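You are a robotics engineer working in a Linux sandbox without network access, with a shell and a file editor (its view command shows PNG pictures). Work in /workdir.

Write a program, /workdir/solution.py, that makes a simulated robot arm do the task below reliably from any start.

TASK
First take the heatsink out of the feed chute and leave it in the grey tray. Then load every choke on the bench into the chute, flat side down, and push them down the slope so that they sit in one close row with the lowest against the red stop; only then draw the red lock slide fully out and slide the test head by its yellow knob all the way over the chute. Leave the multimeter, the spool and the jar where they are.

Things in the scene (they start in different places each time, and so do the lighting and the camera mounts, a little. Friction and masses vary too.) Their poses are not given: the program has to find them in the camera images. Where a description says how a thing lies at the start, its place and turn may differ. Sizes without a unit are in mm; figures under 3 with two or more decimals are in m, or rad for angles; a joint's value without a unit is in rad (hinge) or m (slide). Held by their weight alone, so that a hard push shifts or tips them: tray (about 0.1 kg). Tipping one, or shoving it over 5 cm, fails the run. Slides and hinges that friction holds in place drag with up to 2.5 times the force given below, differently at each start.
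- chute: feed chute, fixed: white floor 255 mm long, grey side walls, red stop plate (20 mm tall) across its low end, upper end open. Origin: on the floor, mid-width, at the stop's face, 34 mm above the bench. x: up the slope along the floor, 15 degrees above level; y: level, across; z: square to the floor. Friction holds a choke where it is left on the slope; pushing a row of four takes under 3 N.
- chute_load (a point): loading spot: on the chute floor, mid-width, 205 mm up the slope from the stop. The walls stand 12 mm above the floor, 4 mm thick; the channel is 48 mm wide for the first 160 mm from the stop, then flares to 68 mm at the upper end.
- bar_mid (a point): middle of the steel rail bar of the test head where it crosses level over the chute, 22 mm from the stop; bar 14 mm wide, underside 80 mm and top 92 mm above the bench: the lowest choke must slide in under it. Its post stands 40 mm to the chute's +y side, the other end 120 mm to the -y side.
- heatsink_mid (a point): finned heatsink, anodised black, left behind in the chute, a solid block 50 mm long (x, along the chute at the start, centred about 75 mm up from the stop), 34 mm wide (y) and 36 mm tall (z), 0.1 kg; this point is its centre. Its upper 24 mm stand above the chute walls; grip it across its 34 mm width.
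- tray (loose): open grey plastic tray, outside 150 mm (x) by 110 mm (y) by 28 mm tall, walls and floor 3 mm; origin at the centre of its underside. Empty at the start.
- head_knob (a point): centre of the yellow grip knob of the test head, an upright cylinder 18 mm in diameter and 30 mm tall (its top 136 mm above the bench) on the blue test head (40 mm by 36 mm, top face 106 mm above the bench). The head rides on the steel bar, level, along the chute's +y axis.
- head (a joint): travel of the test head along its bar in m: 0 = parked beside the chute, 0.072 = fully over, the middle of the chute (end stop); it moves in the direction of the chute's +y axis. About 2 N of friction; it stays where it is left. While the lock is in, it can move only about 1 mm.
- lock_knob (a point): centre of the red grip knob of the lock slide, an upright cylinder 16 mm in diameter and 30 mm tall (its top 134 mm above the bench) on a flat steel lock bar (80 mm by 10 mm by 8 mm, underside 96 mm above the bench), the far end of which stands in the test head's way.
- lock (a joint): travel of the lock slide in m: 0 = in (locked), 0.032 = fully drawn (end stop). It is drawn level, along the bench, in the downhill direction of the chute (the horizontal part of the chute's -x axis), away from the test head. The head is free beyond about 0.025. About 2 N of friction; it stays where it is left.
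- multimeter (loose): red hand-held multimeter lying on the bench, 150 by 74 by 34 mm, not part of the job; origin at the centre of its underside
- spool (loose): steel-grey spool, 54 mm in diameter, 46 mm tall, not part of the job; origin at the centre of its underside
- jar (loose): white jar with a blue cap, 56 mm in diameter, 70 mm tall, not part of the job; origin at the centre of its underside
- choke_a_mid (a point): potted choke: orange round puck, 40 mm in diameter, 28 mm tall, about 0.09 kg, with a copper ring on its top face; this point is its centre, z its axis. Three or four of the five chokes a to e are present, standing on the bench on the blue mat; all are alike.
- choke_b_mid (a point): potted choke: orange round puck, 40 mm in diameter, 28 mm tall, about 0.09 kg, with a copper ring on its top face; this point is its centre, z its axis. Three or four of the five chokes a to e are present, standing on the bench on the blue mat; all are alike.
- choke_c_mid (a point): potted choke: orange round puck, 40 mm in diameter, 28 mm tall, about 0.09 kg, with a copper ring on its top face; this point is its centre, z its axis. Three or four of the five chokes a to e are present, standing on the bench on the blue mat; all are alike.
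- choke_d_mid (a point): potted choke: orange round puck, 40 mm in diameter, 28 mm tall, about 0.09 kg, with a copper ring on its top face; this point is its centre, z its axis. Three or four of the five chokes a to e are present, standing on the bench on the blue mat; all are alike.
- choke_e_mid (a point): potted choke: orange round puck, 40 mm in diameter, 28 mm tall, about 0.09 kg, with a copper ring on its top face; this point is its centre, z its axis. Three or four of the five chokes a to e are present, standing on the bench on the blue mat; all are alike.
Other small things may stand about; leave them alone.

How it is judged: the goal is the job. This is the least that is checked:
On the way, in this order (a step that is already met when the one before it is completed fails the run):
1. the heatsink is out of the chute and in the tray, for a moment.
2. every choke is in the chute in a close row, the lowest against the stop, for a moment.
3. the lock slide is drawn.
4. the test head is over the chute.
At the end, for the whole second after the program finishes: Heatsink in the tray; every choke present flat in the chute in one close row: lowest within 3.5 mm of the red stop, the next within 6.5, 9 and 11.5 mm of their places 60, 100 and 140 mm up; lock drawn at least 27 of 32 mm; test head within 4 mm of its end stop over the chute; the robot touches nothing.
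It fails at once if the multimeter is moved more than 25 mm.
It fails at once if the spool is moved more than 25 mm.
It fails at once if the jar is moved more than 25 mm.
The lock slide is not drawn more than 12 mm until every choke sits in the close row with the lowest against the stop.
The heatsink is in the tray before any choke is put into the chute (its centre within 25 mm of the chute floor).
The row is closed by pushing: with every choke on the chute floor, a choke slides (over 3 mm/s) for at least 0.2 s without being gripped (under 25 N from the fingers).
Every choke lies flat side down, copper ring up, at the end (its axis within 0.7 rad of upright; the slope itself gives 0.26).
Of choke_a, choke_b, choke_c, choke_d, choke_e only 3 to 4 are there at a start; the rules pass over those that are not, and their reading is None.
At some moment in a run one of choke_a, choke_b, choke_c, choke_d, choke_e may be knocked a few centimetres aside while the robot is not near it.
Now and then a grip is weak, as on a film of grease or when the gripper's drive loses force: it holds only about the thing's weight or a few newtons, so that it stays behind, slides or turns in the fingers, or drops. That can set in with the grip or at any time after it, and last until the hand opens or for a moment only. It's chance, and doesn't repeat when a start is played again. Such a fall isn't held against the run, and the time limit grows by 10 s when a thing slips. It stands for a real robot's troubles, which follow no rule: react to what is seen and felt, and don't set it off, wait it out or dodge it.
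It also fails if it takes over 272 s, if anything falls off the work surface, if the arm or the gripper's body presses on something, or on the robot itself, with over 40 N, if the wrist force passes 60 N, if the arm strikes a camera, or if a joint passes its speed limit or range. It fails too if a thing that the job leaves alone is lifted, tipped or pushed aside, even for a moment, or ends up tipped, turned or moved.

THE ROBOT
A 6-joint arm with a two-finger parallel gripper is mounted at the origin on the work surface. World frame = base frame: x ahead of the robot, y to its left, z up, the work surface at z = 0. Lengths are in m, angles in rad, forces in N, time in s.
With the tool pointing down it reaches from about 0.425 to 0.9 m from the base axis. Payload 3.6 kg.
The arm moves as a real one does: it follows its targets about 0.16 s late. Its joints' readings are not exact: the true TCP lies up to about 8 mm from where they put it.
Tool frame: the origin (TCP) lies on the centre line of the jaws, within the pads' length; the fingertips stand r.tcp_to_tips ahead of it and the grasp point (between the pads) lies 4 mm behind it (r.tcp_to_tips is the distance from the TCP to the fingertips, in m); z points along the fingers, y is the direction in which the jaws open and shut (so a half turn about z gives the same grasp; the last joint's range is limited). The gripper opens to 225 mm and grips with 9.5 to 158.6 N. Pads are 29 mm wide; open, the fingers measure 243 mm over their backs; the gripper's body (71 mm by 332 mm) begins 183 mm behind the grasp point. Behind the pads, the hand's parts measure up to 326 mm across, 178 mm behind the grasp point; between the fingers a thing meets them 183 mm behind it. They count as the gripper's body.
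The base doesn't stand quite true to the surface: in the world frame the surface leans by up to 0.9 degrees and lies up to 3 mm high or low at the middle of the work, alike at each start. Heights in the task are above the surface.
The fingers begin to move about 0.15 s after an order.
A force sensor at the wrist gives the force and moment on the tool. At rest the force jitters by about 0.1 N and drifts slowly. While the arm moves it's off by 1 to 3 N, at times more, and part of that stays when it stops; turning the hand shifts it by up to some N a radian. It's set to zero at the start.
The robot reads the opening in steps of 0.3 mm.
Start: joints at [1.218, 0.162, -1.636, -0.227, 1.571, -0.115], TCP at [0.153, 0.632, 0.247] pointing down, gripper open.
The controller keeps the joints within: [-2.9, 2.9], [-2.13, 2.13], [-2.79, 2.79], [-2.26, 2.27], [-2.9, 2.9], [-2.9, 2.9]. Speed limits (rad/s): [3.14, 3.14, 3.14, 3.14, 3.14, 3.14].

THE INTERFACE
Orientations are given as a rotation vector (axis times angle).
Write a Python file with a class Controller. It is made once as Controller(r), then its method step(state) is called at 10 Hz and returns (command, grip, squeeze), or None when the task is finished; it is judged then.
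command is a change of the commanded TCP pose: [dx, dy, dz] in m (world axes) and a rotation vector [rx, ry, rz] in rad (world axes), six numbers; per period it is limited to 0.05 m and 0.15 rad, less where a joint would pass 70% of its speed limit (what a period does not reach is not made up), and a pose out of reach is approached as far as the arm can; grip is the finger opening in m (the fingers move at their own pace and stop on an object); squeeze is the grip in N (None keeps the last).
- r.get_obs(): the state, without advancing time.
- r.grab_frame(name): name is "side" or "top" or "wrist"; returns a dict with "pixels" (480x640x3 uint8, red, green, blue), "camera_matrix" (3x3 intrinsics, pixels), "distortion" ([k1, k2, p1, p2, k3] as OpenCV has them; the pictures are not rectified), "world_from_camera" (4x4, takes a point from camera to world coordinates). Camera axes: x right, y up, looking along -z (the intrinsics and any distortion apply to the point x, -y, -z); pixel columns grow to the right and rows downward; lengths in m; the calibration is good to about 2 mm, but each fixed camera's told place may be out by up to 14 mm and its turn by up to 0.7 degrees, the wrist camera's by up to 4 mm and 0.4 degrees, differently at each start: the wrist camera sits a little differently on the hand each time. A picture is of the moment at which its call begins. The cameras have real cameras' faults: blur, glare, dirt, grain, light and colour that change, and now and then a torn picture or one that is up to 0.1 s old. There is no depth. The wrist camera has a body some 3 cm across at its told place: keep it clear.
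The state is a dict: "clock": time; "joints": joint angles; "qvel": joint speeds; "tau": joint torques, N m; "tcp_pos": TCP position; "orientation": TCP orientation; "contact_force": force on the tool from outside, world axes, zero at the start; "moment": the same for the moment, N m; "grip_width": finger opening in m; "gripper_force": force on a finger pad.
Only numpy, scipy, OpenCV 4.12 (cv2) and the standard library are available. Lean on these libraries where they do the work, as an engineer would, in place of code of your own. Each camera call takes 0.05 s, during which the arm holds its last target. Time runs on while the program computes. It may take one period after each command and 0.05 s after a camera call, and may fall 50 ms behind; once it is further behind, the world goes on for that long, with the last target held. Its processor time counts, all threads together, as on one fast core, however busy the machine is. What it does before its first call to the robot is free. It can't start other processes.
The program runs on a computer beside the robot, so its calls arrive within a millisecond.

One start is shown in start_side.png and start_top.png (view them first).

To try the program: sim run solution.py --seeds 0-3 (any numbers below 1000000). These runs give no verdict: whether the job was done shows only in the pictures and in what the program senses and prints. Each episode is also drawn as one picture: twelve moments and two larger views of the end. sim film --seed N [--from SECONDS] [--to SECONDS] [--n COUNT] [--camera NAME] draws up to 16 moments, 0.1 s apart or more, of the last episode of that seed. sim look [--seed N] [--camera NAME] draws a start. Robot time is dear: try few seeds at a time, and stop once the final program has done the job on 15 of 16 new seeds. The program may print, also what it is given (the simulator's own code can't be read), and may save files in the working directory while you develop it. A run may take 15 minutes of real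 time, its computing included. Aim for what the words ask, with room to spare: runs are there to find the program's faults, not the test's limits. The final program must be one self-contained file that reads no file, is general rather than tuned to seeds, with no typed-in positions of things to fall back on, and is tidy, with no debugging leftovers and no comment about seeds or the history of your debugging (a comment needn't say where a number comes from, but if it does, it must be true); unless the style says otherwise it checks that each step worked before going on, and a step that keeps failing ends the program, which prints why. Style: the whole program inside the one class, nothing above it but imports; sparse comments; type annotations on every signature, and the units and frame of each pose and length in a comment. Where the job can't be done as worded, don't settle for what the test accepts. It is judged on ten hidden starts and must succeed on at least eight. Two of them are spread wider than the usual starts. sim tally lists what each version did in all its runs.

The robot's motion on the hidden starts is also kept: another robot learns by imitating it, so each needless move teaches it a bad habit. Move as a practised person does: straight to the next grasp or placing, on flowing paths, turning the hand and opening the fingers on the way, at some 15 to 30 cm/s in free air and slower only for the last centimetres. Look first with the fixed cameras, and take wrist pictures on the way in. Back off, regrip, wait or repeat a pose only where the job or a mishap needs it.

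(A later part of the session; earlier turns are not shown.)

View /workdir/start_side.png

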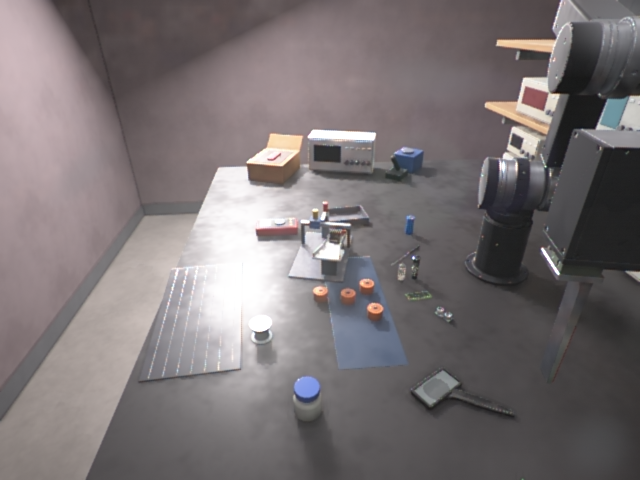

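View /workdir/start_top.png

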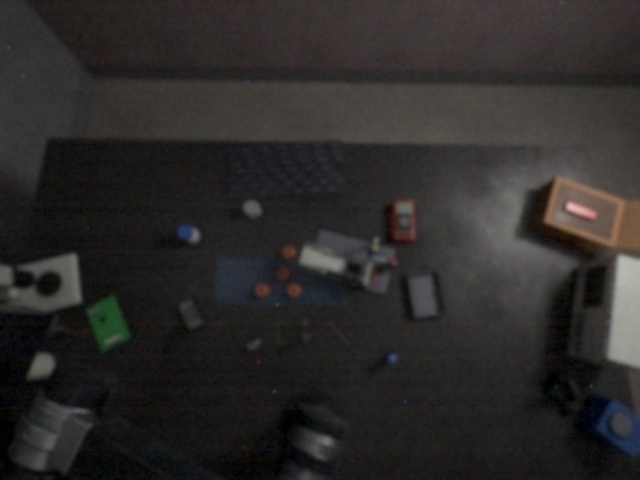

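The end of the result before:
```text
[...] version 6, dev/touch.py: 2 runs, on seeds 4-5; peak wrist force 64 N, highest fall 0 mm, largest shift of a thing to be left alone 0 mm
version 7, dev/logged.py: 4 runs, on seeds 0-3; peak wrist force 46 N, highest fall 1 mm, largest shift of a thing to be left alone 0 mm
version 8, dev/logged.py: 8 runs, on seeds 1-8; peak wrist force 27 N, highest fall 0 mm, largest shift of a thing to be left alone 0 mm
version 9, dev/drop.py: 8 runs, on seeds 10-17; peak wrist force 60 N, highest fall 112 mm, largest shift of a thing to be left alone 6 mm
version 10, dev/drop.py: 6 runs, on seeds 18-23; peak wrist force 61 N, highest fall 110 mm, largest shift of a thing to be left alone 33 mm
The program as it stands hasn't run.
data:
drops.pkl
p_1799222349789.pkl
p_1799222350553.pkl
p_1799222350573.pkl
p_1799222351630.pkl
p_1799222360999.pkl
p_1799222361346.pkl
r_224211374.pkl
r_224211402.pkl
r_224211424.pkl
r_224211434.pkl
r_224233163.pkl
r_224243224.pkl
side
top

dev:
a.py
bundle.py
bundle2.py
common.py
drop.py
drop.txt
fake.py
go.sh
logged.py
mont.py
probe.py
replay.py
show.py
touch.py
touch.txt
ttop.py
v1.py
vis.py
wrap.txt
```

```bash
cd /workdir; cat -n solution.py | sed -n 262,408p
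```

```bash
cd /workdir; cat -n solution.py | sed -n 616,940p
```

```bash
cd /workdir; cat -n solution.py | sed -n 940,1300p; cat dev/a.py dev/fake.py
```

View /workdir/start_top.png

```text
   262	        if not (yield from self._move(grasp, self._route(grasp, 0.012), slow=0.035, creep=0.025, limit=6)):
   263	            return
   264	        if not (yield from self._close(None, 16)):
   265	            return
   266	        yield from self._move(release, self._route(release, 0.035, np.array((0, 0, 1.0))), speed=0.2,
   267	                              slow=0.02, creep=0.03, settle=3, limit=5, holding=self.state["grip_width"])
   268	        yield from self._open(0.07)
   269	        yield from self._wait(3)
   270	        yield from self._withdraw(0.06)
   271	
   272	    def _place_choke(self, held: np.ndarray) -> Generator:
   273	        """held: the choke's pose in the tool frame."""
   274	        slot = self.LAST_SLOT - self.PITCH * (self.total - len(self.row) - 1)
   275	        while any(abs(slot - x) < self.PITCH - 0.0035 for x in self.row):
   276	            slot += 0.001
   277	        if slot > 0.24:
   278	            slot = min(self.row) - self.PITCH
   279	        chute = self.fixture @ self.slope
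   280	        target = chute @ self._pose((slot, 0, 0.0005)) @ np.linalg.inv(held)
   281	        yield from self._move(target, self._route(target, 0.026, chute[:3, 2]), slow=0.018,
   282	                              creep=0.045, settle=3, limit=6, holding=2 * self.CHOKE_R)
   283	        if not self._holds(2 * self.CHOKE_R):
   284	            self._say("a choke slipped")
   285	            return False
   286	        seated = np.linalg.norm(self.state["tcp_pos"] - target[:3, 3]) < 0.007
   287	        self.grip = 0.056
   288	        yield
   289	        self._see_fixture(self._look("wrist"))
   290	        yield from self._open(0.056)
   291	        if not seated:
   292	            self._say("a choke touched down early")
   293	            return False
   294	        self.row.append(slot)
   295	        self._say(f"choke {len(self.row)} of {self.total} in the chute")
   296	        return True
   297	
   298	    def _take_stock(self) -> Generator:
   299	        """After a mishap, looks from ever wider viewpoints until every choke is accounted for."""
   300	        def complete() -> bool:
   301	            return len(self.chokes) + len(self.row) + len(self.askew) >= self.total
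   302	
   303	        self.grip = 0.066
   304	        lost = self.goal[:3, 3]
   305	        if self.goal[2, 2] < -0.93:
   306	            height = 0.13 if self._over_chute(lost) else 0.08
   307	            back = max(height - lost[2], 0.04 * (np.linalg.norm(self.state["tcp_pos"] - lost) < 0.01))
   308	            yield from self._move(self.goal @ self._pose((0, 0, -back)), slow=0, settle=3)
   309	            yield from self._wait(8, lambda: self.state["grip_width"] > 0.055)
   310	            self._see_everything(self._look("wrist"))
   311	        else:
   312	            lost = self._apply(self.goal, (0, 0, 0.06))
   313	        places = [(0.11, 0, 0), (0.36, 0.1, 0), (-0.12, 0.08, 0)]
   314	        for place in (lost, *self._apply(self.fixture, places)):
   315	            if complete():
   316	                return
   317	            self._see_everything((yield from self._hover(place, 0.2)))
   318	        if not complete():
   319	            yield from self._hover(self.home[:3, 3], self.home[2, 3])
   320	            known = self.chokes + [self._centre(pose) for pose in self.askew]
   321	            self.chokes += [spot for spot in self._bench_discs(self._look("top"), 0.17)
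   322	                            if all(np.linalg.norm(spot - other) > 0.05 for other in known)]
   323	        if not complete() and len(self.row) == 3:
   324	            self._say("a fourth choke is nowhere to be seen")
   325	            self.total = 3
   326	
   327	    def _hover(self, point: np.ndarray, height: float) -> Generator:
   328	        """Moves the hand above point, clear of everything, and returns a still wrist picture."""
   329	        target = self._on_bench(point, 0) @ self._pose((0, 0, height)) @ self.down
   330	        target[:2, 3] *= max(1, 0.45 / np.hypot(*target[:2, 3]))
   331	        yield from self._move(target, self._route(target, 0.01)[:1], slow=0, settle=4)
   332	        return self._look("wrist")
   333	
   334	    def _push_row(self, top: float | None) -> Generator:
   335	        """Pushes the row down until its highest choke is at chute x top, or, if None, until
   336	        it is felt to be closed against the stop."""
   337	        reach = self.CHOKE_R + 0.013
   338	        closed = 2 * self.CHOKE_R * (len(self.row) - 0.5) + reach
   339	        behind = self._in_chute(max(self.row) + reach + 0.012, 0.022 + self.tips)
   340	        if self._apply(np.linalg.inv(behind), self.goal[:3, 3])[2] > -0.002:
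   341	            via = [self._apply(self.goal, (0, 0, -0.016))]
   342	        else:
   343	            via = self._route(behind, 0.01)
   344	        if not (yield from self._move(behind, via, slow=0)):
   345	            return False
   346	        self.grip = 0.004
   347	        yield from self._wait(15, lambda: self.state["grip_width"] < 0.035)
   348	        via = [self._apply(behind, (-0.008, 0, 0.011))]
   349	        end = self._in_chute(closed - 0.006 if top is None else top + reach, 0.01 + self.tips)
   350	        free = yield from self._move(end, via, speed=0.08, ease=0, slow=0.009 * (top is None),
   351	                                     creep=0.012, settle=3, limit=7)
   352	        x = self._apply(np.linalg.inv(self.fixture @ self.slope), self.state["tcp_pos"])[0]
   353	        self.row = [min(s, x - reach - 2 * self.CHOKE_R * i) for i, s in enumerate(sorted(self.row)[::-1])]
   354	        yield from self._move(self.goal @ self._pose((0.004, 0, -0.003)), ease=0, slow=0)
   355	        return free if top is not None else not free and -0.0035 < x - closed < 0.004
   356	
   357	    def _work_slide(self, name: str, knob: tuple, radius: float, colour: tuple, axis: tuple,
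   358	                    stroke: float) -> Generator:
   359	        """knob: its top at zero travel, axis: its direction of travel, both in the fixture frame."""
   360	        def grasp(travel: float) -> np.ndarray:
   361	            place = np.add(knob, travel * np.array(axis)) - (0, 0, 0.021 - self.tips)
   362	            return self.fixture @ self._pose(place, (np.pi, 0, 0))
   363	
   364	        def track(left: float) -> np.ndarray:
   365	            self._see_fixture(self._look("wrist"))
   366	            return grasp(travel)
   367	
   368	        travel = 0.0
   369	        for _ in range(self.TRIES):
   370	            self.grip = 0.038
   371	            beside = np.linalg.norm(grasp(travel)[:3, 3] - self.goal[:3, 3]) < 0.035 and name == "lock"
   372	            via = [] if beside else self._route(grasp(travel), 0.008)
   373	            if not (yield from self._move(grasp(travel), via, track=track, watch=0.07, limit=10)):
   374	                yield from self._withdraw(0.04)
   375	                continue
   376	            at_stop = False
   377	            if (yield from self._close(2 * radius, 12, self._see_fixture)):
   378	                way = self.fixture[:3, :3] @ axis
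   379	                free = yield from self._move(grasp(stroke + 0.008), speed=0.08, slow=0.011, creep=0.014,
   380	                                             settle=3, limit=10, axis=way, holding=2 * radius)
   381	                short = (grasp(stroke)[:3, 3] - self.state["tcp_pos"]) @ way
   382	                at_stop = not free and self._holds(2 * radius) and short < 0.0025
   383	            yield from self._open(0.038)
   384	            if not at_stop:
   385	                yield from self._wait(2)
   386	                seen = self._knob_travel(self._look("wrist"), knob, radius, colour, axis, stroke)
   387	                self._say(f"the {name}'s end stop was not felt")
   388	                travel = travel if seen is None else seen
   389	            if at_stop or travel > stroke - 0.002:
   390	                self._say(f"{name} at its end stop")
   391	                return
   392	        raise RuntimeError(f"the {name} did not reach its end stop")
   393	
   394	    # ---- Grasps and routes ----
   395	
   396	    def _in_chute(self, x: float, z: float, y: float = 0.0) -> np.ndarray:
   397	        """TCP pose square to the floor at (x, y, z) of the chute frame, jaws across the channel."""
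   398	        return self.fixture @ self.slope @ self._pose((x, y, z), (np.pi, 0, 0))
   399	
   400	    def _on_bench(self, spot: np.ndarray, turn: float) -> np.ndarray:
   401	        """Upright frame on the bench (or the base plate) under spot, turned from the fixture's."""
   402	        x, y, _ = self._apply(np.linalg.inv(self.fixture), spot)
   403	        on_plate = -0.06 < x < 0.218 and -0.12 < y < 0.045
   404	        frame = self.fixture @ self._pose((x, y, 0), (0, 0, turn))
   405	        middle = self._apply(self.fixture, (0.1, 0, 0))
   406	        frame[2, 3] = middle[2] + (frame[:2, 3] - middle[:2]) @ self.BENCH_GRADE + 0.007 * on_plate
   407	        return frame
   408
```

```text
   616	    def _withdraw(self, distance: float) -> Generator:
   617	        self.grip = 0.06
   618	        yield from self._move(self.goal @ self._pose((0, 0, -distance)), slow=0)
   619	
   620	    def _wait(self, periods: int, until: Callable[[], bool] = bool) -> Generator:
   621	        for _ in range(periods):
   622	            if until():
   623	                return
   624	            yield
   625	
   626	    def _close(self, width: float | None, squeeze: float,
   627	               look: Callable[[SimpleNamespace], Any] | None = None) -> Generator:
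   628	        """Grips a thing of this width (None: a choke or the heatsink, any way round), handing
   629	        look a still wrist picture meanwhile."""
   630	        self.grip, self.squeeze = 0.0, squeeze
   631	        yield from self._wait(2)
   632	        self.no_force = self.state["contact_force"].clip(-3, 3)
   633	        if look:
   634	            look(self._look("wrist"))
   635	        yield from self._wait(10, lambda: self.state["gripper_force"] > 0.7 * squeeze
   636	                              or self.state["grip_width"] < (width or 0.028) - 0.006)
   637	        if width:
   638	            return self._holds(width)
   639	        yield from self._wait(3)
   640	        return 0.024 < self.state["grip_width"] < 0.056
   641	
   642	    def _holds(self, width: float) -> bool:
   643	        return abs(self.state["grip_width"] - width) < 0.004
   644	
   645	    def _open(self, width: float) -> Generator:
   646	        self.grip = width
   647	        yield from self._wait(10, lambda: self.state["grip_width"] > width - 0.012)
   648	
   649	    # ---- Finding things ----
   650	
   651	    def _survey(self) -> None:
   652	        self._calibrate(self._look("wrist"))
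   653	        for _ in range(self.TRIES):
   654	            top = self._look("top")
   655	            top.image = (top.image + self._look("top").image) / 2
   656	            if self._find_fixture(top) and self._find_tray(top):
   657	                break
   658	        else:
   659	            raise RuntimeError("the top camera does not show the chute and the tray")
   660	        self.chokes = self._bench_discs(top, 0.18)
   661	        self._find_clutter(top)
   662	        self._say(f"found the chute, the tray and {len(self.chokes)} chokes")
   663	
   664	    def _calibrate(self, view: SimpleNamespace) -> None:
   665	        """Finds where the wrist camera really sits from where it sees the red pads."""
   666	        edges = []
   667	        for side in (1, -1):
   668	            y = side * view.width / 2
   669	            corners = [(0.011, y, self.tips), (-0.014, y, self.tips), (-0.014, y, -0.085)]
   670	            edges.append(self._edges(corners[::side], self.RED, drop=0, step=0.0025))
   671	        seen_hand = np.linalg.inv(view.camera) @ view.hand
   672	
   673	        def place(q: np.ndarray) -> np.ndarray:
   674	            return view.camera @ np.linalg.inv(self._pose(q[:3], q[3:])) @ seen_hand
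   675	
   676	        view.free[:] = 1
   677	        q, quality = self._fit(view, np.vstack(edges), place, [0.003] * 3 + [0.004] * 3, (8, 5, 3, 2))
   678	        if quality > 0.4:
   679	            camera = view.camera @ self._pose(q[:3], q[3:])
   680	            camera[:3, 3] += (self.RANGE_GAIN - 1) * (camera[:3, 3] - view.hand[:3, 3])
   681	            self.camera_fix = np.linalg.inv(view.camera) @ camera
   682	
   683	    def _find_fixture(self, top: SimpleNamespace) -> bool:
   684	        """Matches the white floor, the red stop and the two knobs in the top picture."""
   685	        r, g, b = cv2.split(top.image)
   686	        floor = [(x, y, 1 / 8) for x in (0.125, 0.16, 0.195, 0.227) for y in (-0.016, 0.016)]
   687	        floor += [(x, side * y, -1 / 12) for x, y in ((0.266, 0.02), (0.23, 0.06), (0.19, 0.06))
   688	                  for side in (-1, 1)]
   689	        red = self._peaks(r - np.maximum(g, b), 9)
   690	        parts = [(self._peaks(r + g + b, 25), 0.085, floor),
   691	                 (red, 0.053, [(-0.008, y, 0.15) for y in (-0.015, 0, 0.015)]),
   692	                 (red, 0.13, [(*self.LOCK[:2], 0.3)]),
   693	                 (self._peaks(np.minimum(r, g) - b, 9), 0.13, [(*self.HEAD[:2], 0.4)])]
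   694	        maps = [self._bench_map(top, image, z) for image, z, _ in parts]
   695	        maps = [np.clip(m / np.percentile(m, 99.7), 0, 1) for m in maps]
   696	        score, self.fixture = self._match(
   697	            [[(m, *point) for m, part in zip(maps, parts) for point in part[2]]], 2 * np.pi)
   698	        return score > 1.0
   699	
   700	    def _find_tray(self, top: SimpleNamespace) -> bool:
   701	        """Matches a floor that is lighter than its walls on all four sides."""
   702	        level = self._bench_map(top, np.log(top.image.min(2) + 0.05), 0.012)
   703	        red = self._bench_map(top, self._peaks(top.image[..., 0] - top.image[..., 1], 41), 0.03)
   704	        local = self._apply(np.linalg.inv(self.fixture), self._grid(0.0))
   705	        taken = (abs(local[..., 0] - 0.095) < 0.17) & (abs(local[..., 1] + 0.037) < 0.09)
   706	        taken |= red > 0.5 * np.percentile(red, 99.9)
   707	        taken = cv2.dilate(taken.astype(np.float32), np.ones((9, 9), np.uint8))
   708	        sides = []
   709	        for sign, t in product((-1, 1), [np.linspace(-1, 1, 4)]):
   710	            for inner, outer in (([(sign * 0.055, 0.035 * k) for k in t], (sign * 0.022, 0)),
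   711	                                 ([(0.05 * k, sign * 0.035) for k in t], (0, sign * 0.022))):
   712	                sides.append([(level, x, y, 0.25) for x, y in inner] + [(taken, 0, 0, -1)]
   713	                             + [(level, x + outer[0], y + outer[1], -0.25) for x, y in inner])
   714	        score, self.tray = self._match(sides, np.pi)
   715	        return score > 0.04
   716	
   717	    def _find_clutter(self, top: SimpleNamespace) -> None:
   718	        light = self._bench_map(top, self._peaks(top.image, 25).max(2), 0.045)
   719	        points = self._grid(0.045)[light > 0.4 * np.percentile(light, 99.7)]
   720	        x, y, _ = self._apply(np.linalg.inv(self.fixture), points).T
   721	        other = (abs(x - 0.095) > 0.18) | (abs(y + 0.037) > 0.105)
   722	        other &= (abs(self._apply(np.linalg.inv(self.tray), points)[:, :2]) > (0.085, 0.065)).any(1)
   723	        for choke in self.chokes:
   724	            other &= np.linalg.norm(points[:, :2] - choke[:2], axis=1) > 0.034
   725	        self.clutter = points[other, :2]
   726	
   727	    def _see_fixture(self, view: SimpleNamespace) -> bool:
   728	        """Fits the fixture's edges in a wrist picture and blends the result in."""
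   729	        first = self.fixture_var > 0.004 ** 2
   730	        middle = self._pose((0.1, 0, 0.07))
   731	        before = self.fixture @ middle
   732	
   733	        def place(q: np.ndarray) -> np.ndarray:
   734	            return self._shifted(before, q) @ np.linalg.inv(middle)
   735	
   736	        if first:
   737	            grid = np.array([(x, y, 0, 0, 0, a) for x, y, a in product(
   738	                *[np.arange(-0.036, 0.037, 0.003)] * 2, np.arange(-0.09, 0.1, 0.03))])
   739	            q, quality = self._fit(view, self.fixture_edges, place,
   740	                                   (0.02, 0.02, 0.005, 0.001, 0.001, 0.05), (7, 4, 2), grid, 70)
   741	        else:
   742	            upright = (1e-5,) * 3 if self.levelled else (0.004, 0.002, 0.002)
   743	            q, quality = self._fit(view, self.fixture_edges, place, (0.003, 0.003, *upright, 0.005),
   744	                                   (7, 4, 2), least=50)
   745	        if quality < 0.5:
   746	            return False
   747	        noise = 0.0005 ** 2 + (0.04 * view.speed) ** 2
   748	        gain = 1 / (1 + noise / (self.fixture_var + 0.001 ** 2))
   749	        moved = place(gain * q) @ np.linalg.inv(self.fixture)
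   750	        if first:
   751	            # The top camera's error is much the same for everything it showed.
   752	            nudge = gain * q[:3] * (1, 1, 0)
   753	            self.tray[:3, 3] += nudge
   754	            self.clutter = self.clutter + nudge[:2]
   755	        self.fixture, self.fixture_var = moved @ self.fixture, gain * noise
   756	        return True
   757	
   758	    def _see_tray(self, view: SimpleNamespace) -> bool:
   759	        rim = [(x * 0.075, y * 0.055, 0.028) for x, y in ((-1, -1), (1, -1), (1, 1), (-1, 1), (-1, -1))]
   760	        before = self._on_bench(self.tray[:3, 3], self._yaw(self.tray) - self._yaw(self.fixture))
   761	
   762	        def place(q: np.ndarray) -> np.ndarray:
   763	            return before @ self._pose((q[0], q[1], 0), (0, 0, q[2]))
   764	
   765	        grid = np.array(list(product(*[np.arange(-0.018, 0.019, 0.002)] * 2, (-0.08, 0, 0.08))))
   766	        q, quality = self._fit(view, self._edges(rim, self.GREY, drop=0), place, (0.01, 0.01, 0.1),
   767	                               (4, 2), grid, 45)
   768	        self.tray = place(q) if quality > 0.5 else before
   769	        return quality > 0.5
   770	
   771	    def _heatsink_in_chute(self, view: SimpleNamespace) -> float:
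   772	        """Chute x of the middle of the darkest heatsink-long stretch of the channel."""
   773	        xs = np.arange(0.035, 0.2, 0.001)
   774	        frame = self.fixture @ self.slope @ self._pose((0, 0, 0.02))
   775	        strip = self._rectify(view, view.image.mean(2), frame, xs, np.arange(-0.012, 0.013, 0.002))
   776	        return xs[np.convolve(strip.mean(0), np.ones(55), "valid").argmin() + 27]
   777	
   778	    @staticmethod
   779	    def _orange(view: SimpleNamespace) -> np.ndarray:
   780	        """How orange each pixel is: up to 0.4 on a choke, 0 on grey or red."""
   781	        if view.orange is not None:
   782	            return view.orange
   783	        sample = view.image[:380:8, ::8].reshape(-1, 3)
   784	        tint = np.ptp(sample, axis=1) / (sample.sum(1) + 0.1)
   785	        white = sample[tint <= np.percentile(tint, 70)].mean(0) + 0.03
   786	        r, g, b = (c * k for c, k in zip(cv2.split(cv2.blur(view.image, (3, 3))), white.mean() / white))
   787	        orange = np.minimum(r - b, 3 * (g - b)) / (r + 0.25)
   788	        view.orange = orange.clip(0, 0.4)
   789	        return view.orange
   790	
   791	    def _bench_discs(self, view: SimpleNamespace, least: float) -> list[np.ndarray]:
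   792	        """Undersides of the chokes on the bench, roughly, from choke-sized orange patches."""
   793	        cover = self._bench_map(view, self._orange(view) * self._bench_seen(view), 0.01)
   794	        cover = cv2.GaussianBlur(cover, (0, 0), 1.2 * (view.name == "wrist") + 0.1)
   795	        radius = np.hypot(*np.mgrid[-11:12, -11:12]) * 0.004
   796	        disc, ring = radius < 0.019, (radius > 0.033) & (radius < 0.045)
   797	        score = cv2.filter2D(cover, -1, disc / disc.sum() - ring / ring.sum())
   798	        grid = self._grid(0.0)
   799	        score[abs(np.hypot(grid[..., 0], grid[..., 1]) - 0.65) > 0.3] = 0
   800	        spots = []
   801	        while score.max() > least and len(spots) < 5:
   802	            row, column = np.unravel_index(score.argmax(), score.shape)
   803	            spots.append(self._on_bench(grid[row, column], 0)[:3, 3])
   804	            cv2.circle(score, (int(column), int(row)), 8, 0, -1)
   805	        return spots
   806	
   807	    def _bench_seen(self, view: SimpleNamespace) -> np.ndarray:
   808	        """Mask of the pixels hidden neither by the hand nor by the chute and its load."""
   809	        seen = view.free.copy()
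   810	        for ends, half, top in (((-0.01, 0.16), 0.028, 0.03), ((0.16, 0.25), 0.03, 0.03 * bool(self.row))):
   811	            block = list(product(ends, (-half, half), (0, top)))
   812	            self._blank(view, seen, self._apply(self.fixture @ self.slope, block))
   813	        self._blank(view, seen, self._head_knob_corners())
   814	        return seen
   815	
   816	    def _see_chokes(self, view: SimpleNamespace) -> list[np.ndarray]:
   817	        """Brings the list of bench chokes up to date; returns those seen in this wrist picture."""
   818	        found, patches = [], self._bench_discs(view, 0.11)
   819	        for spot in patches:
   820	            pose = self._standing_choke(view, self._pose(spot))
   821	            if pose is not None and all(np.linalg.norm(pose[:3, 3] - c) > 0.03 for c in found):
   822	                found.append(pose[:3, 3])
   823	        seen = cv2.erode(self._bench_seen(view), np.ones((31, 31), np.uint8), borderValue=0)
   824	        kept = []
   825	        for choke in self.chokes:
   826	            u, v = self._project(view, choke + (0, 0, 0.02)).clip(0, (639, 479)).astype(int)
   827	            possible = not seen[v, u] or any(np.linalg.norm(choke - p) < 0.025 for p in patches)
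   828	            if possible and all(np.linalg.norm(choke - c) > 0.037 for c in found):
   829	                kept.append(choke)
   830	        self.chokes = found + kept
   831	        return found
   832	
   833	    def _standing_choke(self, view: SimpleNamespace, guess: np.ndarray,
   834	                        least: float = 0.6) -> np.ndarray | None:
   835	        """Pose of a choke that stands ring up on the xy plane of guess, near its origin."""
   836	        def place(q: np.ndarray) -> np.ndarray:
   837	            return guess @ self._pose((*q, 0))
   838	
   839	        q, quality = self._fit(view, self.choke_edges, place, (0.01, 0.01), (8, 4, 2), least=14)
   840	        pose = place(q)
   841	        return pose if quality > least and self._orange_at(view, pose, 0.002) < 0.17 else None
   842	
   843	    def _orange_at(self, view: SimpleNamespace, pose: np.ndarray, radius: float) -> float:
   844	        """How orange a circle about the middle of a choke's top face is."""
   845	        pixels = self._project(view, self._apply(pose, self._circle(radius, self.CHOKE_H, 8)))
   846	        return cv2.remap(self._orange(view), pixels[None].astype(np.float32), None, cv2.INTER_LINEAR).mean()
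   847	
   848	    def _see_everything(self, view: SimpleNamespace) -> None:
   849	        """Explains every orange patch in a still wrist picture as a choke, however it lies."""
   850	        chute = self.fixture @ self.slope
   851	        rest = np.float32(self._orange(view) > 0.11) * view.free
   852	        self._blank(view, rest, self._head_knob_corners())
   853	        self.row = [self._row_choke(view, x) for x in self.row]
   854	        known = [*map(self._pose, self._see_chokes(view)), *(chute @ self._pose((x, 0, 0)) for x in self.row)]
   855	        for pose in known:
   856	            self._blank(view, rest, self._apply(pose, self.rims * 1.1))
   857	        self.askew = [pose for pose in self.askew if not self._in_view(view, self._centre(pose))]
   858	        for _ in range(12):
   859	            blobs = cv2.GaussianBlur(rest, (0, 0), 10)
   860	            row, column = map(int, np.unravel_index(blobs.argmax(), blobs.shape))
   861	            if blobs[row, column] < 0.45:
   862	                break
   863	            cv2.circle(rest, (column, row), 16, 0, -1)
   864	            frame = self._resting_frame(view, (column, row), 0.02)
   865	            if not self._in_view(view, frame[:3, 3]) or np.hypot(*frame[:2, 3]) > 0.88:
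   866	                continue
   867	            pose = self._any_choke(view, frame)
   868	            if pose is None:
   869	                continue
   870	            self._blank(view, rest, self._apply(pose, self.rims * 1.1))
   871	            centre = self._centre(pose)
   872	            x, y, _ = self._apply(np.linalg.inv(chute), centre)
   873	            play = np.interp(x, (0.16, 0.255), (0.004, 0.014)) + 0.002
   874	            self.chokes = [c for c in self.chokes if np.linalg.norm((c - centre)[:2]) > 0.025]
   875	            if (self._over_chute(centre) and abs(y) < play and pose[:3, 2] @ chute[:3, 2] > 0.985
   876	                    and all(abs(x - other) > 0.037 for other in self.row)):
   877	                self.row.append(x)
   878	            elif pose[2, 2] > 0.94 and not self._over_chute(centre):
   879	                self.chokes.append(self._on_bench(centre, 0)[:3, 3])
   880	            else:
   881	                self.askew.append(pose)
   882	
   883	    def _row_choke(self, view: SimpleNamespace, x: float) -> float:
   884	        """Chute x of the choke last known at x, which a falling one may have shoved."""
   885	        def place(q: np.ndarray) -> np.ndarray:
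   886	            return self.fixture @ self.slope @ self._pose((x + q[0], q[1], 0))
   887	
   888	        face = np.vstack([self._edges(self.rims[33:], self.AMBER, drop=0), self.hole_edges])
   889	        fits = [self._fit(view, face, place, (0.03, 0.003), (5, 3, 2), np.array([(shove, 0)]), 40)
   890	                for shove in np.arange(-0.03, 0.011, 0.005)]
   891	        q, quality = max(fits, key=lambda fit: fit[1] - 4 * abs(fit[0][0]))
   892	        return x + q[0] * (quality > 0.5)
   893	
   894	    def _resting_frame(self, view: SimpleNamespace, pixel: Any, height: float) -> np.ndarray:
   895	        """Frame square to the chute's floor, or else to the bench, at the point seen at pixel
   896	        that lies height above it."""
   897	        x, y = cv2.undistortPoints(np.array([[pixel]], float), view.matrix, np.array(view.distortion))[0, 0]
   898	        eye, ray = view.camera[:3, 3], view.camera[:3, :3] @ (x, -y, -1)
   899	        for floor in (self.fixture @ self.slope, self.fixture):
   900	            up = floor[:3, 2]
   901	            centre = eye + ray * (height + up @ (floor[:3, 3] - eye)) / (up @ ray)
   902	            if self._over_chute(centre):
   903	                break
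   904	        return self._shifted(floor, (*(centre - floor[:3, 3]), 0, 0, 0))
   905	
   906	    def _any_choke(self, view: SimpleNamespace, start: np.ndarray) -> np.ndarray | None:
   907	        """Pose of the choke centred about the origin of start, fitted from many tilts."""
   908	        middle = self._pose((0, 0, -self.CHOKE_H / 2))
   909	
   910	        def refine(frame: np.ndarray, reaches: tuple) -> tuple[float, np.ndarray]:
   911	            def place(q: np.ndarray) -> np.ndarray:
   912	                return self._shifted(frame, q) @ middle
   913	
   914	            q, quality = self._fit(view, self._tipped_choke_edges, place,
   915	                                   (0.008, 0.008, 0.003, 0.2, 0.2, 0.2), reaches)
   916	            return (quality - 0.45) * len(self._tipped_choke_edges(view, place(q))), self._shifted(frame, q)
   917	
   918	        tilts = [(t * np.cos(a), t * np.sin(a), 0) for t in (0.6, 1.25, 1.9, 2.55)
   919	                 for a in np.arange(8) * np.pi / 4]
   920	        starts = [start @ self._pose((0, 0, 0), tilt) for tilt in (*tilts, (np.pi, 0, 0))]
   921	        starts += [start @ self._pose((x, 0, -0.005)) for x in (-0.012, -0.006, 0, 0.006)]
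   922	        fits = sorted((refine(frame, (9, 5, 3)) for frame in starts), key=lambda fit: -fit[0])
   923	        again = [frame @ self._pose(np.zeros(3), (turn, 0, 0)) for _, frame in fits[:5] for turn in (0, np.pi)]
   924	        score, frame = max((refine(frame, (5, 3, 2)) for frame in again), key=lambda fit: fit[0])
   925	        return frame @ middle if score > 3 else None
   926	
   927	    def _find_heatsink(self, view: SimpleNamespace, near: np.ndarray) -> tuple[float, np.ndarray]:
   928	        """Score (1 is convincing) and pose, on what it rests on, of a heatsink dropped near a
   929	        point; y is across its narrow side. Looks for its fins, or else for a plain face's outline."""
   930	        span = np.arange(-0.14, 0.14, 0.001)
   931	        level = np.log(view.image.mean(2) + 0.12)
   932	        r, g, b = cv2.split(view.image)
   933	        usable = cv2.erode(view.free * (r - b < 0.08 + 0.4 * r), np.ones((5, 5), np.uint8)).astype(np.float32)
   934	        wave = np.exp(2j * np.pi * span / 0.0062)[:, None]
   935	        best = (0.0, self._on_bench(near, 0))
   936	        for turn in np.radians(np.arange(-90, 90, 6)):
   937	            frame = self._on_bench(near, turn) @ self._pose((0, 0, 0.04))
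   938	            flat, valid = (self._rectify(view, image, frame, span, span) for image in (level, usable))
   939	            dx, dy = (cv2.Sobel(flat, cv2.CV_32F, k, 1 - k, scale=0.25) * (valid > 0.9) for k in (1, 0))
   940	            fins = np.hypot(*(cv2.blur(part, (36, 31)) for part in ((dy * wave).real, (dy * wave).imag)))
```

```text
   940	            fins = np.hypot(*(cv2.blur(part, (36, 31)) for part in ((dy * wave).real, (dy * wave).imag)))
   941	            ends, sides = (cv2.dilate(abs(cv2.blur(d.clip(-0.15, 0.15), size)), np.ones((3, 3)))
   942	                           for d, size in ((dx, (1, 29)), (dy, (43, 1))))
   943	            outline = np.min([np.roll(ends, k, 1) for k in (-25, 25)] + [np.roll(sides, k, 0) for k in (-17, 17)], 0)
   944	            outline -= 0.5 * np.hypot(*(cv2.blur(abs(cv2.blur(d, (7, 7))), (34, 19)) for d in (dx, dy)))
   945	            outline *= cv2.blur(flat, (34, 19)) < np.log(0.7)
   946	            score = np.maximum(fins / 0.05, outline / 0.035) * (cv2.blur(valid, (36, 31)) > 0.9)
   947	            row, column = np.unravel_index(score.argmax(), score.shape)
   948	            if score[row, column] > best[0]:
   949	                best = (score[row, column], frame @ self._pose((span[column], span[row], 0)))
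   950	        score, top = best
   951	        turn = self._yaw(top) - self._yaw(self.fixture)
   952	        rest = self._resting_frame(view, self._project(view, top[:3, 3]), 0.03)
   953	        if not self._over_chute(rest[:3, 3]):
   954	            return score, self._on_bench(top[:3, 3], turn)
   955	        return score, rest @ self._pose((0, 0, -0.03), (0, 0, turn))
   956	
   957	    def _in_view(self, view: SimpleNamespace, point: np.ndarray) -> bool:
   958	        u, v = self._project(view, point).astype(int)
   959	        return 25 < u < 615 and 25 < v < 355 and view.free[v - 8:v + 9, u - 8:u + 9].all()
   960	
   961	    def _over_chute(self, point: np.ndarray) -> bool:
   962	        x, y, z = self._apply(np.linalg.inv(self.fixture @ self.slope), point)
   963	        return -0.005 < x < 0.26 and abs(y) < 0.04 and z > 0
   964	
   965	    def _centre(self, choke: np.ndarray) -> np.ndarray:
   966	        return self._apply(choke, (0, 0, self.CHOKE_H / 2))
   967	
   968	    def _head_knob_corners(self) -> np.ndarray:
   969	        box = list(product((-0.016, 0.016), (-0.016, 0.016), (-0.03, 0)))
   970	        return self._apply(self.fixture, np.add(self.HEAD, box))
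   971	
   972	    def _knob_travel(self, view: SimpleNamespace, knob: tuple, radius: float, colour: tuple,
   973	                     axis: tuple, stroke: float) -> float | None:
   974	        """How far the knob has gone along axis from its place knob (fixture frame)."""
   975	        self._see_fixture(view)
   976	        edges = self._edges(self._circle(radius, 0.0, 32), colour)
   977	
   978	        def place(q: np.ndarray) -> np.ndarray:
   979	            return self.fixture @ self._pose(np.add(knob, (guess + q[0]) * np.array(axis)) + (q[1], q[2], 0))
   980	
   981	        fits = []
   982	        for guess in np.linspace(0, stroke, 1 + round(stroke / 0.008)):
   983	            q, quality = self._fit(view, edges, place, (0.005, 0.0003, 0.0003), (6, 3, 2))
   984	            fits.append((quality, guess + q[0]))
   985	        quality, travel = max(fits)
   986	        return travel if quality > 0.45 else None
   987	
   988	    # ---- Pictures ----
   989	
   990	    def _look(self, name: str) -> SimpleNamespace:
   991	        state = self.r.get_obs()
   992	        frame = self.r.grab_frame(name)
   993	        image = cv2.GaussianBlur(frame["pixels"].astype(np.float32), (0, 0), 0.7)
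   994	        image /= max(np.percentile(image[:380:4, ::4], 99), 8)
   995	        view = SimpleNamespace(
   996	            name=name, image=image, matrix=frame["camera_matrix"], distortion=frame["distortion"],
   997	            camera=frame["world_from_camera"], free=np.ones(image.shape[:2], np.uint8),
   998	            hand=self._hand(state), width=state["grip_width"], orange=None,
   999	            speed=0.6 * np.linalg.norm(state["qvel"][:5]))
  1000	        if name == "wrist":
  1001	            view.camera = view.camera @ self.camera_fix
  1002	            view.free[376:] = 0
  1003	            view.free[352:, abs(np.arange(640) - 323) > 1150 * view.width] = 0
  1004	            for side in (1, -1):
  1005	                finger = [(x, side * (view.width / 2 + y), z) for x in (-0.016, 0.016)
  1006	                          for y, z in ((-0.001, 0.01), (0.01, 0.01), (-0.001, -0.17), (0.022, -0.17))]
  1007	                self._blank(view, view.free, self._apply(view.hand, finger))
  1008	        return view
  1009	
  1010	    @staticmethod
  1011	    def _project(view: SimpleNamespace, points: np.ndarray) -> np.ndarray:
  1012	        """Pixels of world points; cv2.projectPoints is too slow for whole maps."""
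  1013	        c = (points - view.camera[:3, 3]) @ view.camera[:3, :3]
  1014	        depth = np.maximum(-c[..., 2], 0.01)
  1015	        x, y = c[..., 0] / depth, -c[..., 1] / depth
  1016	        k1, k2, p1, p2, k3 = view.distortion
  1017	        r = np.minimum(x * x + y * y, 1.3)
  1018	        gain, k = 1 + r * (k1 + r * (k2 + r * k3)), view.matrix
  1019	        return np.stack([k[0, 0] * (x * gain + 2 * p1 * x * y + p2 * (r + 2 * x * x)) + k[0, 2],
  1020	                         k[1, 1] * (y * gain + 2 * p2 * x * y + p1 * (r + 2 * y * y)) + k[1, 2]], -1)
  1021	
  1022	    def _blank(self, view: SimpleNamespace, mask: np.ndarray, points: np.ndarray) -> None:
  1023	        cv2.fillConvexPoly(mask, cv2.convexHull(self._project(view, points).astype(np.int32)), 0)
  1024	
  1025	    def _rectify(self, view: SimpleNamespace, image: np.ndarray, frame: np.ndarray,
  1026	                 xs: np.ndarray, ys: np.ndarray) -> np.ndarray:
  1027	        """Samples the picture on the xy plane of frame; rows follow ys, columns xs."""
  1028	        x, y = np.meshgrid(xs, ys)
  1029	        pixels = self._project(view, self._apply(frame, np.stack([x, y, 0 * x], -1)))
  1030	        return cv2.remap(image, pixels.astype(np.float32), None, cv2.INTER_LINEAR)
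  1031	
  1032	    @staticmethod
  1033	    def _grid(z: float) -> np.ndarray:
  1034	        """World points 4 mm apart at height z over the arm's workspace; rows follow y."""
  1035	        x, y = np.meshgrid(np.arange(0.2, 1.05, 0.004), np.arange(-0.66, 0.66, 0.004))
  1036	        return np.stack([x, y, np.full_like(x, z)], -1)
  1037	
  1038	    def _bench_map(self, view: SimpleNamespace, image: np.ndarray, z: float) -> np.ndarray:
  1039	        pixels = self._project(view, self._grid(z)).astype(np.float32)
  1040	        return cv2.remap(image, pixels, None, cv2.INTER_LINEAR)
  1041	
  1042	    @staticmethod
  1043	    def _peaks(image: np.ndarray, size: int) -> np.ndarray:
  1044	        return cv2.morphologyEx(image, cv2.MORPH_TOPHAT, np.ones((size, size), np.uint8))
  1045	
  1046	    def _match(self, groups: list, span: float) -> tuple[float, np.ndarray]:
  1047	        """Best score and pose on the bench of a pattern of (bench map, x, y, weight) probes,
  1048	        x and y in the pattern's frame. The score is that of the weakest group of probes."""
  1049	        grid, pad = self._grid(0.0), 70
  1050	        padded = {id(m): np.pad(m, pad) for group in groups for m, *_ in group}
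  1051	        rows, columns = grid.shape[:2]
  1052	        reachable = abs(np.hypot(grid[..., 0], grid[..., 1]) - 0.65) < 0.26
  1053	        reachable &= (abs(grid[..., 1]) < 0.57) & (grid[..., 0] > 0.29)
  1054	        best = (-np.inf, np.eye(4))
  1055	        for yaw in np.arange(0, span, np.radians(4)):
  1056	            c, s = np.cos(yaw) / 0.004, np.sin(yaw) / 0.004
  1057	            sums = [sum(w * padded[id(m)][pad + round(s * x + c * y):, pad + round(c * x - s * y):]
  1058	                        [:rows, :columns] for m, x, y, w in group) for group in groups]
  1059	            score = (0.7 * np.min(sums, 0) + 0.3 * np.mean(sums, 0)) * reachable
  1060	            at = np.unravel_index(score.argmax(), score.shape)
  1061	            if score[at] > best[0]:
  1062	                best = (score[at], self._pose(grid[at], self.LEAN) @ self._pose((0, 0, 0), (0, 0, yaw)))
  1063	        return best
  1064	
  1065	    # ---- Edge models: rows of point, tangent, colour weights, signed flag, drop ----
  1066	
  1067	    @staticmethod
  1068	    def _edges(corners: Any, colour: tuple, signed: bool = True, drop: float = np.nan,
  1069	               step: float = 0.004) -> np.ndarray:
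  1070	        """Samples a top face's outline, given anticlockwise. If signed, the colour is stronger
  1071	        inside. Where the side face shows, the silhouette lies drop lower (nan: unknown)."""
  1072	        corners = np.array(corners, float)
  1073	        sides = np.diff(corners, axis=0)
  1074	        lengths = np.linalg.norm(sides, axis=1)
  1075	        counts = np.where(lengths > 1e-6, np.maximum(1, (lengths / step).round()), 0).astype(int)
  1076	        side = np.repeat(np.arange(len(sides)), counts)
  1077	        share = (np.arange(len(side)) - (np.cumsum(counts) - counts)[side] + 0.5) / counts[side]
  1078	        return np.c_[corners[side] + share[:, None] * sides[side], sides[side] / lengths[side, None],
  1079	                     np.tile((*colour, signed, drop), (len(side), 1))]
  1080	
  1081	    @staticmethod
  1082	    def _circle(radius: float, z: float, count: int) -> np.ndarray:
  1083	        a = np.linspace(0, 2 * np.pi, count + 1)
  1084	        return np.c_[radius * np.cos(a), radius * np.sin(a), np.full(count + 1, z)]
  1085	
  1086	    def _tipped_choke_edges(self, view: SimpleNamespace, pose: np.ndarray) -> np.ndarray:
  1087	        """Silhouette of a choke in any pose, with the rim and hole of the face that shows."""
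  1088	        hull = cv2.convexHull(self._project(view, self._apply(pose, self.rims)).astype(np.float32),
  1089	                              clockwise=True, returnPoints=False)[:, 0]
  1090	        parts = [self._edges(self.rims[[*hull, hull[0]]], self.AMBER, drop=0)]
  1091	        eye = self._apply(np.linalg.inv(pose), view.camera[:3, 3]) - (0, 0, self.CHOKE_H / 2)
  1092	        facing = eye[2] / np.linalg.norm(eye)
  1093	        if 0.12 < abs(facing) < 0.96:
  1094	            rim = self._edges(self.rims[33:] if facing > 0 else self.rims[:33], (0.6, 1, 0), False, 0)
  1095	            parts.append(rim[rim[:, :2] @ eye[:2] > 0])
  1096	        if facing > 0.25:
  1097	            parts.append(self.hole_edges)
  1098	        return np.vstack(parts)
  1099	
  1100	    def _fixture_edges(self) -> np.ndarray:
  1101	        """The edges of the parts that never move, in the fixture frame."""
  1102	        sloped = [  # chute frame, mm
  1103	            ((162, -40.6, 0), (225, -40.6, 0), self.GREY, True),
  1104	            ((225, 40.6, 0), (162, 40.6, 0), self.GREY, True),
  1105	            ((255, -30, 0), (255, 30, 0), self.GREY, True),
  1106	            ((159, -31, 0), (159, -39, 0), self.GREY, True),
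  1107	            ((159, 39, 0), (159, 31, 0), self.GREY, True),
  1108	            ((45, -28.1, 12), (155, -28.1, 12), self.GREY, False),
  1109	            ((155, 28.1, 12), (45, 28.1, 12), self.GREY, False),
  1110	            ((-7, 26, 20), (-7, -26, 20), self.RED, True)]
  1111	        level = [  # fixture frame, mm
  1112	            ((28, -35, 92), (28, 42, 92), self.GREY, False),
  1113	            ((14.1, 42, 92), (14.1, -35, 92), self.GREY, False),
  1114	            ((27, 44.6, 92), (15, 44.6, 92), self.GREY, False),
  1115	            ((15, -119.6, 92), (27, -119.6, 92), self.GREY, False),
  1116	            ((28, -119, 92), (28, -100, 92), self.GREY, False),
  1117	            ((14.1, -100, 92), (14.1, -119, 92), self.GREY, False),
  1118	            ((-58, -119.6, 7.3), (0, -119.6, 7.3), self.GREY, True),
  1119	            ((60, -119.6, 7.3), (215, -119.6, 7.3), self.GREY, True),
  1120	            ((-60.7, 42, 7.3), (-60.7, -118, 7.3), self.GREY, True),
  1121	            ((0, 45.3, 7.3), (-58, 45.3, 7.3), self.GREY, True),
  1122	            ((218.5, -118, 7.3), (218.5, -60, 7.3), self.GREY, True)]
  1123	        return np.vstack([self._edges(self._apply(frame, np.array([a, b]) / 1000), colour, signed)
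  1124	                          for frame, lines in ((self.slope, sloped), (np.eye(4), level))
  1125	                          for a, b, colour, signed in lines])
  1126	
  1127	    def _fit(self, view: SimpleNamespace, edges: np.ndarray | Callable, place: Callable, sigma: Any,
  1128	             reaches: tuple, grid: np.ndarray | None = None,
  1129	             least: int = 8) -> tuple[np.ndarray, float]:
  1130	        """Finds the q that lays the edges, posed at place(q), on those in the picture; sigma is
  1131	        the prior spread of q. Starts from the best row of grid, then searches each of reaches
  1132	        (pixels) in turn. Returns q and the share of visible edge points that found a match."""
  1133	        prior = np.array(sigma, float) ** -2
  1134	        q = np.zeros(len(prior))
  1135	        for reach in reaches if grid is None else (0, *reaches):
  1136	            shown = self._visible(view, edges(view, place(q)) if callable(edges) else edges, place(q))
  1137	            if len(shown) < least:
  1138	                return q, 0.0
  1139	            pixels, normals, slopes = self._profiles(view, shown, place(q), reach or 60)
  1140	            jacobian = np.stack([
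  1141	                ((self._project(view, self._apply(place(q + d), shown[:, :3])) - pixels)
  1142	                 * normals).sum(1) / 1e-4 for d in np.eye(len(q)) * 1e-4], 1)
  1143	            index = np.arange(len(shown))
  1144	            if not reach:
  1145	                votes = cv2.dilate(np.sqrt(slopes.clip(0, 0.2)).astype(np.float32), np.ones((1, 3)))
  1146	                offsets = (np.einsum("gq,nq->gn", grid, jacobian[::2]) + 61.5).astype(int).clip(0, 122)
  1147	                q = grid[votes[index[::2], offsets].sum(1).argmax()]
  1148	                continue
  1149	            steps, mid = np.arange(-reach, reach + 1), slopes[:, 1:-1]
  1150	            peak = np.where((mid >= slopes[:, :-2]) & (mid > slopes[:, 2:]), mid, 0)
  1151	            j = (peak * np.exp(-0.7 * (steps / reach) ** 2)).argmax(1)
  1152	            a, b, c = (slopes[index, j + k] for k in range(3))
  1153	            offset = steps[j] + np.clip(0.5 * (a - c) / np.minimum(a - 2 * b + c, -1e-9), -0.5, 0.5)
  1154	            strength = np.clip(peak[index, j] / 0.05, 0, 1) ** 2
  1155	            change = np.zeros(len(q))
  1156	            for scale in np.geomspace(reach, max(0.5, reach / 4), 5):
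  1157	                weight = strength / (1 + ((offset - jacobian @ change) / scale) ** 2) ** 2
  1158	                change = np.linalg.solve(jacobian.T @ (jacobian * weight[:, None]) + np.diag(prior),
  1159	                                         jacobian.T @ (weight * offset) - prior * q)
  1160	            q = q + change
  1161	        return q, float(np.mean(strength * (abs(offset - jacobian @ change) < 1.2)))
  1162	
  1163	    def _visible(self, view: SimpleNamespace, edges: np.ndarray, pose: np.ndarray) -> np.ndarray:
  1164	        """The silhouette points of a model that lie in the picture, clear of the hand."""
  1165	        edges = edges.copy()
  1166	        eye = self._apply(np.linalg.inv(pose), view.camera[:3, 3]) - edges[:, :3]
  1167	        facing = edges[:, 4] * eye[:, 0] - edges[:, 3] * eye[:, 1] > 0.03 * np.linalg.norm(eye, axis=1)
  1168	        edges[facing, 2] -= edges[facing, 10]
  1169	        edges = edges[np.isfinite(edges[:, 2])]
  1170	        pixels = self._project(view, self._apply(pose, edges[:, :3])).round().astype(int)
  1171	        keep = ((pixels > 5) & (pixels < (634, 474))).all(1)
  1172	        keep[keep] = view.free[pixels[keep, 1], pixels[keep, 0]] > 0
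  1173	        return edges[keep]
  1174	
  1175	    def _profiles(self, view: SimpleNamespace, edges: np.ndarray, pose: np.ndarray,
  1176	                  reach: int) -> tuple[np.ndarray, np.ndarray, np.ndarray]:
  1177	        """Pixels and inward normals of edge points, and the colour's slope along each normal."""
  1178	        pixels = self._project(view, self._apply(pose, edges[:, :3]))
  1179	        tangents = self._project(view, self._apply(pose, edges[:, :3] + 1e-4 * edges[:, 3:6])) - pixels
  1180	        tangents /= np.linalg.norm(tangents, axis=1, keepdims=True)
  1181	        normals = tangents[:, ::-1] * (1, -1)
  1182	        lines = pixels[:, None] + normals[:, None] * np.arange(-reach - 2.0, reach + 3)[:, None]
  1183	        colours = sum(cv2.remap(view.image, (lines + k * tangents[:, None]).astype(np.float32), None,
  1184	                                cv2.INTER_LINEAR, borderMode=cv2.BORDER_REPLICATE) for k in (-1.5, 0, 1.5))
  1185	        values = np.einsum("nkc,nc->nk", colours, edges[:, 6:9]) / 3
  1186	        slopes = values[:, 2:] - values[:, :-2]
  1187	        return pixels, normals, np.where(edges[:, 9:10] > 0, slopes, abs(slopes))
  1188	
  1189	    # ---- Poses ----
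  1190	
  1191	    @staticmethod
  1192	    def _pose(position: Any, rotation: Any = (0, 0, 0)) -> np.ndarray:
  1193	        pose = np.eye(4)
  1194	        pose[:3, :3] = cv2.Rodrigues(np.array(rotation, float))[0]
  1195	        pose[:3, 3] = position
  1196	        return pose
  1197	
  1198	    def _hand(self, state: dict) -> np.ndarray:
  1199	        return self._pose(state["tcp_pos"], state["orientation"])
  1200	
  1201	    @staticmethod
  1202	    def _apply(pose: np.ndarray, points: Any) -> np.ndarray:
  1203	        return np.asarray(points, float) @ pose[:3, :3].T + pose[:3, 3]
  1204	
  1205	    @staticmethod
  1206	    def _yaw(pose: np.ndarray) -> float:
  1207	        return np.arctan2(pose[1, 0], pose[0, 0])
  1208	
  1209	    @staticmethod
  1210	    def _wrap(angle: float) -> float:
  1211	        return (angle + np.pi) % (2 * np.pi) - np.pi
  1212	
  1213	    def _shifted(self, pose: np.ndarray, change: Any) -> np.ndarray:
  1214	        """pose moved by change[:3] and turned about its origin by change[3:], in world axes."""
  1215	        result = self._pose(pose[:3, 3] + change[:3], change[3:])
  1216	        result[:3, :3] = result[:3, :3] @ pose[:3, :3]
  1217	        return result
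  1218	
  1219	    @staticmethod
  1220	    def _difference(a: np.ndarray, b: np.ndarray) -> np.ndarray:
  1221	        """The change that _shifted needs to take b to a."""
  1222	        return np.r_[a[:3, 3] - b[:3, 3], Rotation.from_matrix(a[:3, :3] @ b[:3, :3].T).as_rotvec()]
from replay import *
G=pickle.load(open('data/drops.pkl','rb'))
F=[f for g in G for f in g[1:]]+[f for f in loadr('223684251')[0] if 22.5<f['st']['clock']<24.5]
ims=[]
for f in F:
    c,v=setup(f); c.chokes=[]; c.row=[.13] if len(ims)<15 else [.084]; ac=c._any_choke; res=[]
    def g(*a): r=ac(*a); res.extend([] if r is None else [(r,1)]); return r
    c._any_choke=g; t=time.time(); c._see_everything(v)
    print(round(f['st']['clock'],1),round(time.time()-t,2),'row',np.round(c.row,3),'bench',len(c.chokes),'askew',len(c.askew),[(round(q,2),int(np.degrees(np.arccos(p[2,2]))),(c._apply(np.linalg.inv(c.fixture@c.slope),c._centre(p))*1e3).round().tolist()) for p,q in res])
    im=cv2.resize(norm(f['pixels']),None,fx=2,fy=2,interpolation=2)
    for p,q in res: dots(im,c,v,c._apply(p,c._tipped_choke_edges(v,p)[:,:3]),(255,0,0) if q>.45 else (0,0,0),2)
    for x in c.row: dots(im,c,v,c._apply(c.fixture@c.slope,c.rims[33::2]+(x,0,0)),(255,0,255),2)
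    for s in c.chokes: dots(im,c,v,s+c.rims[33::2],(0,255,0),2)
    ims.append(im[220:600,400:780] if len(ims)!=8 else im[220:600,240:620])
ims+=[ims[0]*0]*(-len(ims)%5)
cv2.imwrite('pics/b.png',np.vstack([np.hstack(ims[i:i+5]) for i in range(0,len(ims),5)]))
ims=[]
for g in G:
    f=g[0]; c,v=setup(f); t=time.time(); sc,p=c._find_heatsink(v,f['st']['tcp_pos']+f['fixture'][:3,0]*.03); print(sc,time.time()-t)
    im=norm(f['pixels']); dots(im,c,v,c._apply(p,[(x,y,.036) for x in np.linspace(-.025,.025,6) for y in(-.017,.017)])); ims.append(im[40:390,100:540])
cv2.imwrite('pics/a.png',np.vstack([np.hstack(ims[i:i+4]) for i in range(0,len(ims),4)]))
import sys; sys.path.insert(0,'/workdir')
from common import *
from solution import Controller
import time
class Fake:
    tcp_to_tips=.008
    def get_obs(s): return s.f['st']
    def grab_frame(s,n): return s.f
def look(c,f): c.r.f=f; c.state=f['st']; return c._look(f['name'])
def dots(im,c,v,P,col=(0,255,0),k=1):
    for u in c._project(v,np.array(P,float).reshape(-1,3)): cv2.circle(im,tuple(((u+.5)*k-.5).round().astype(int)),1,col,-1)
```

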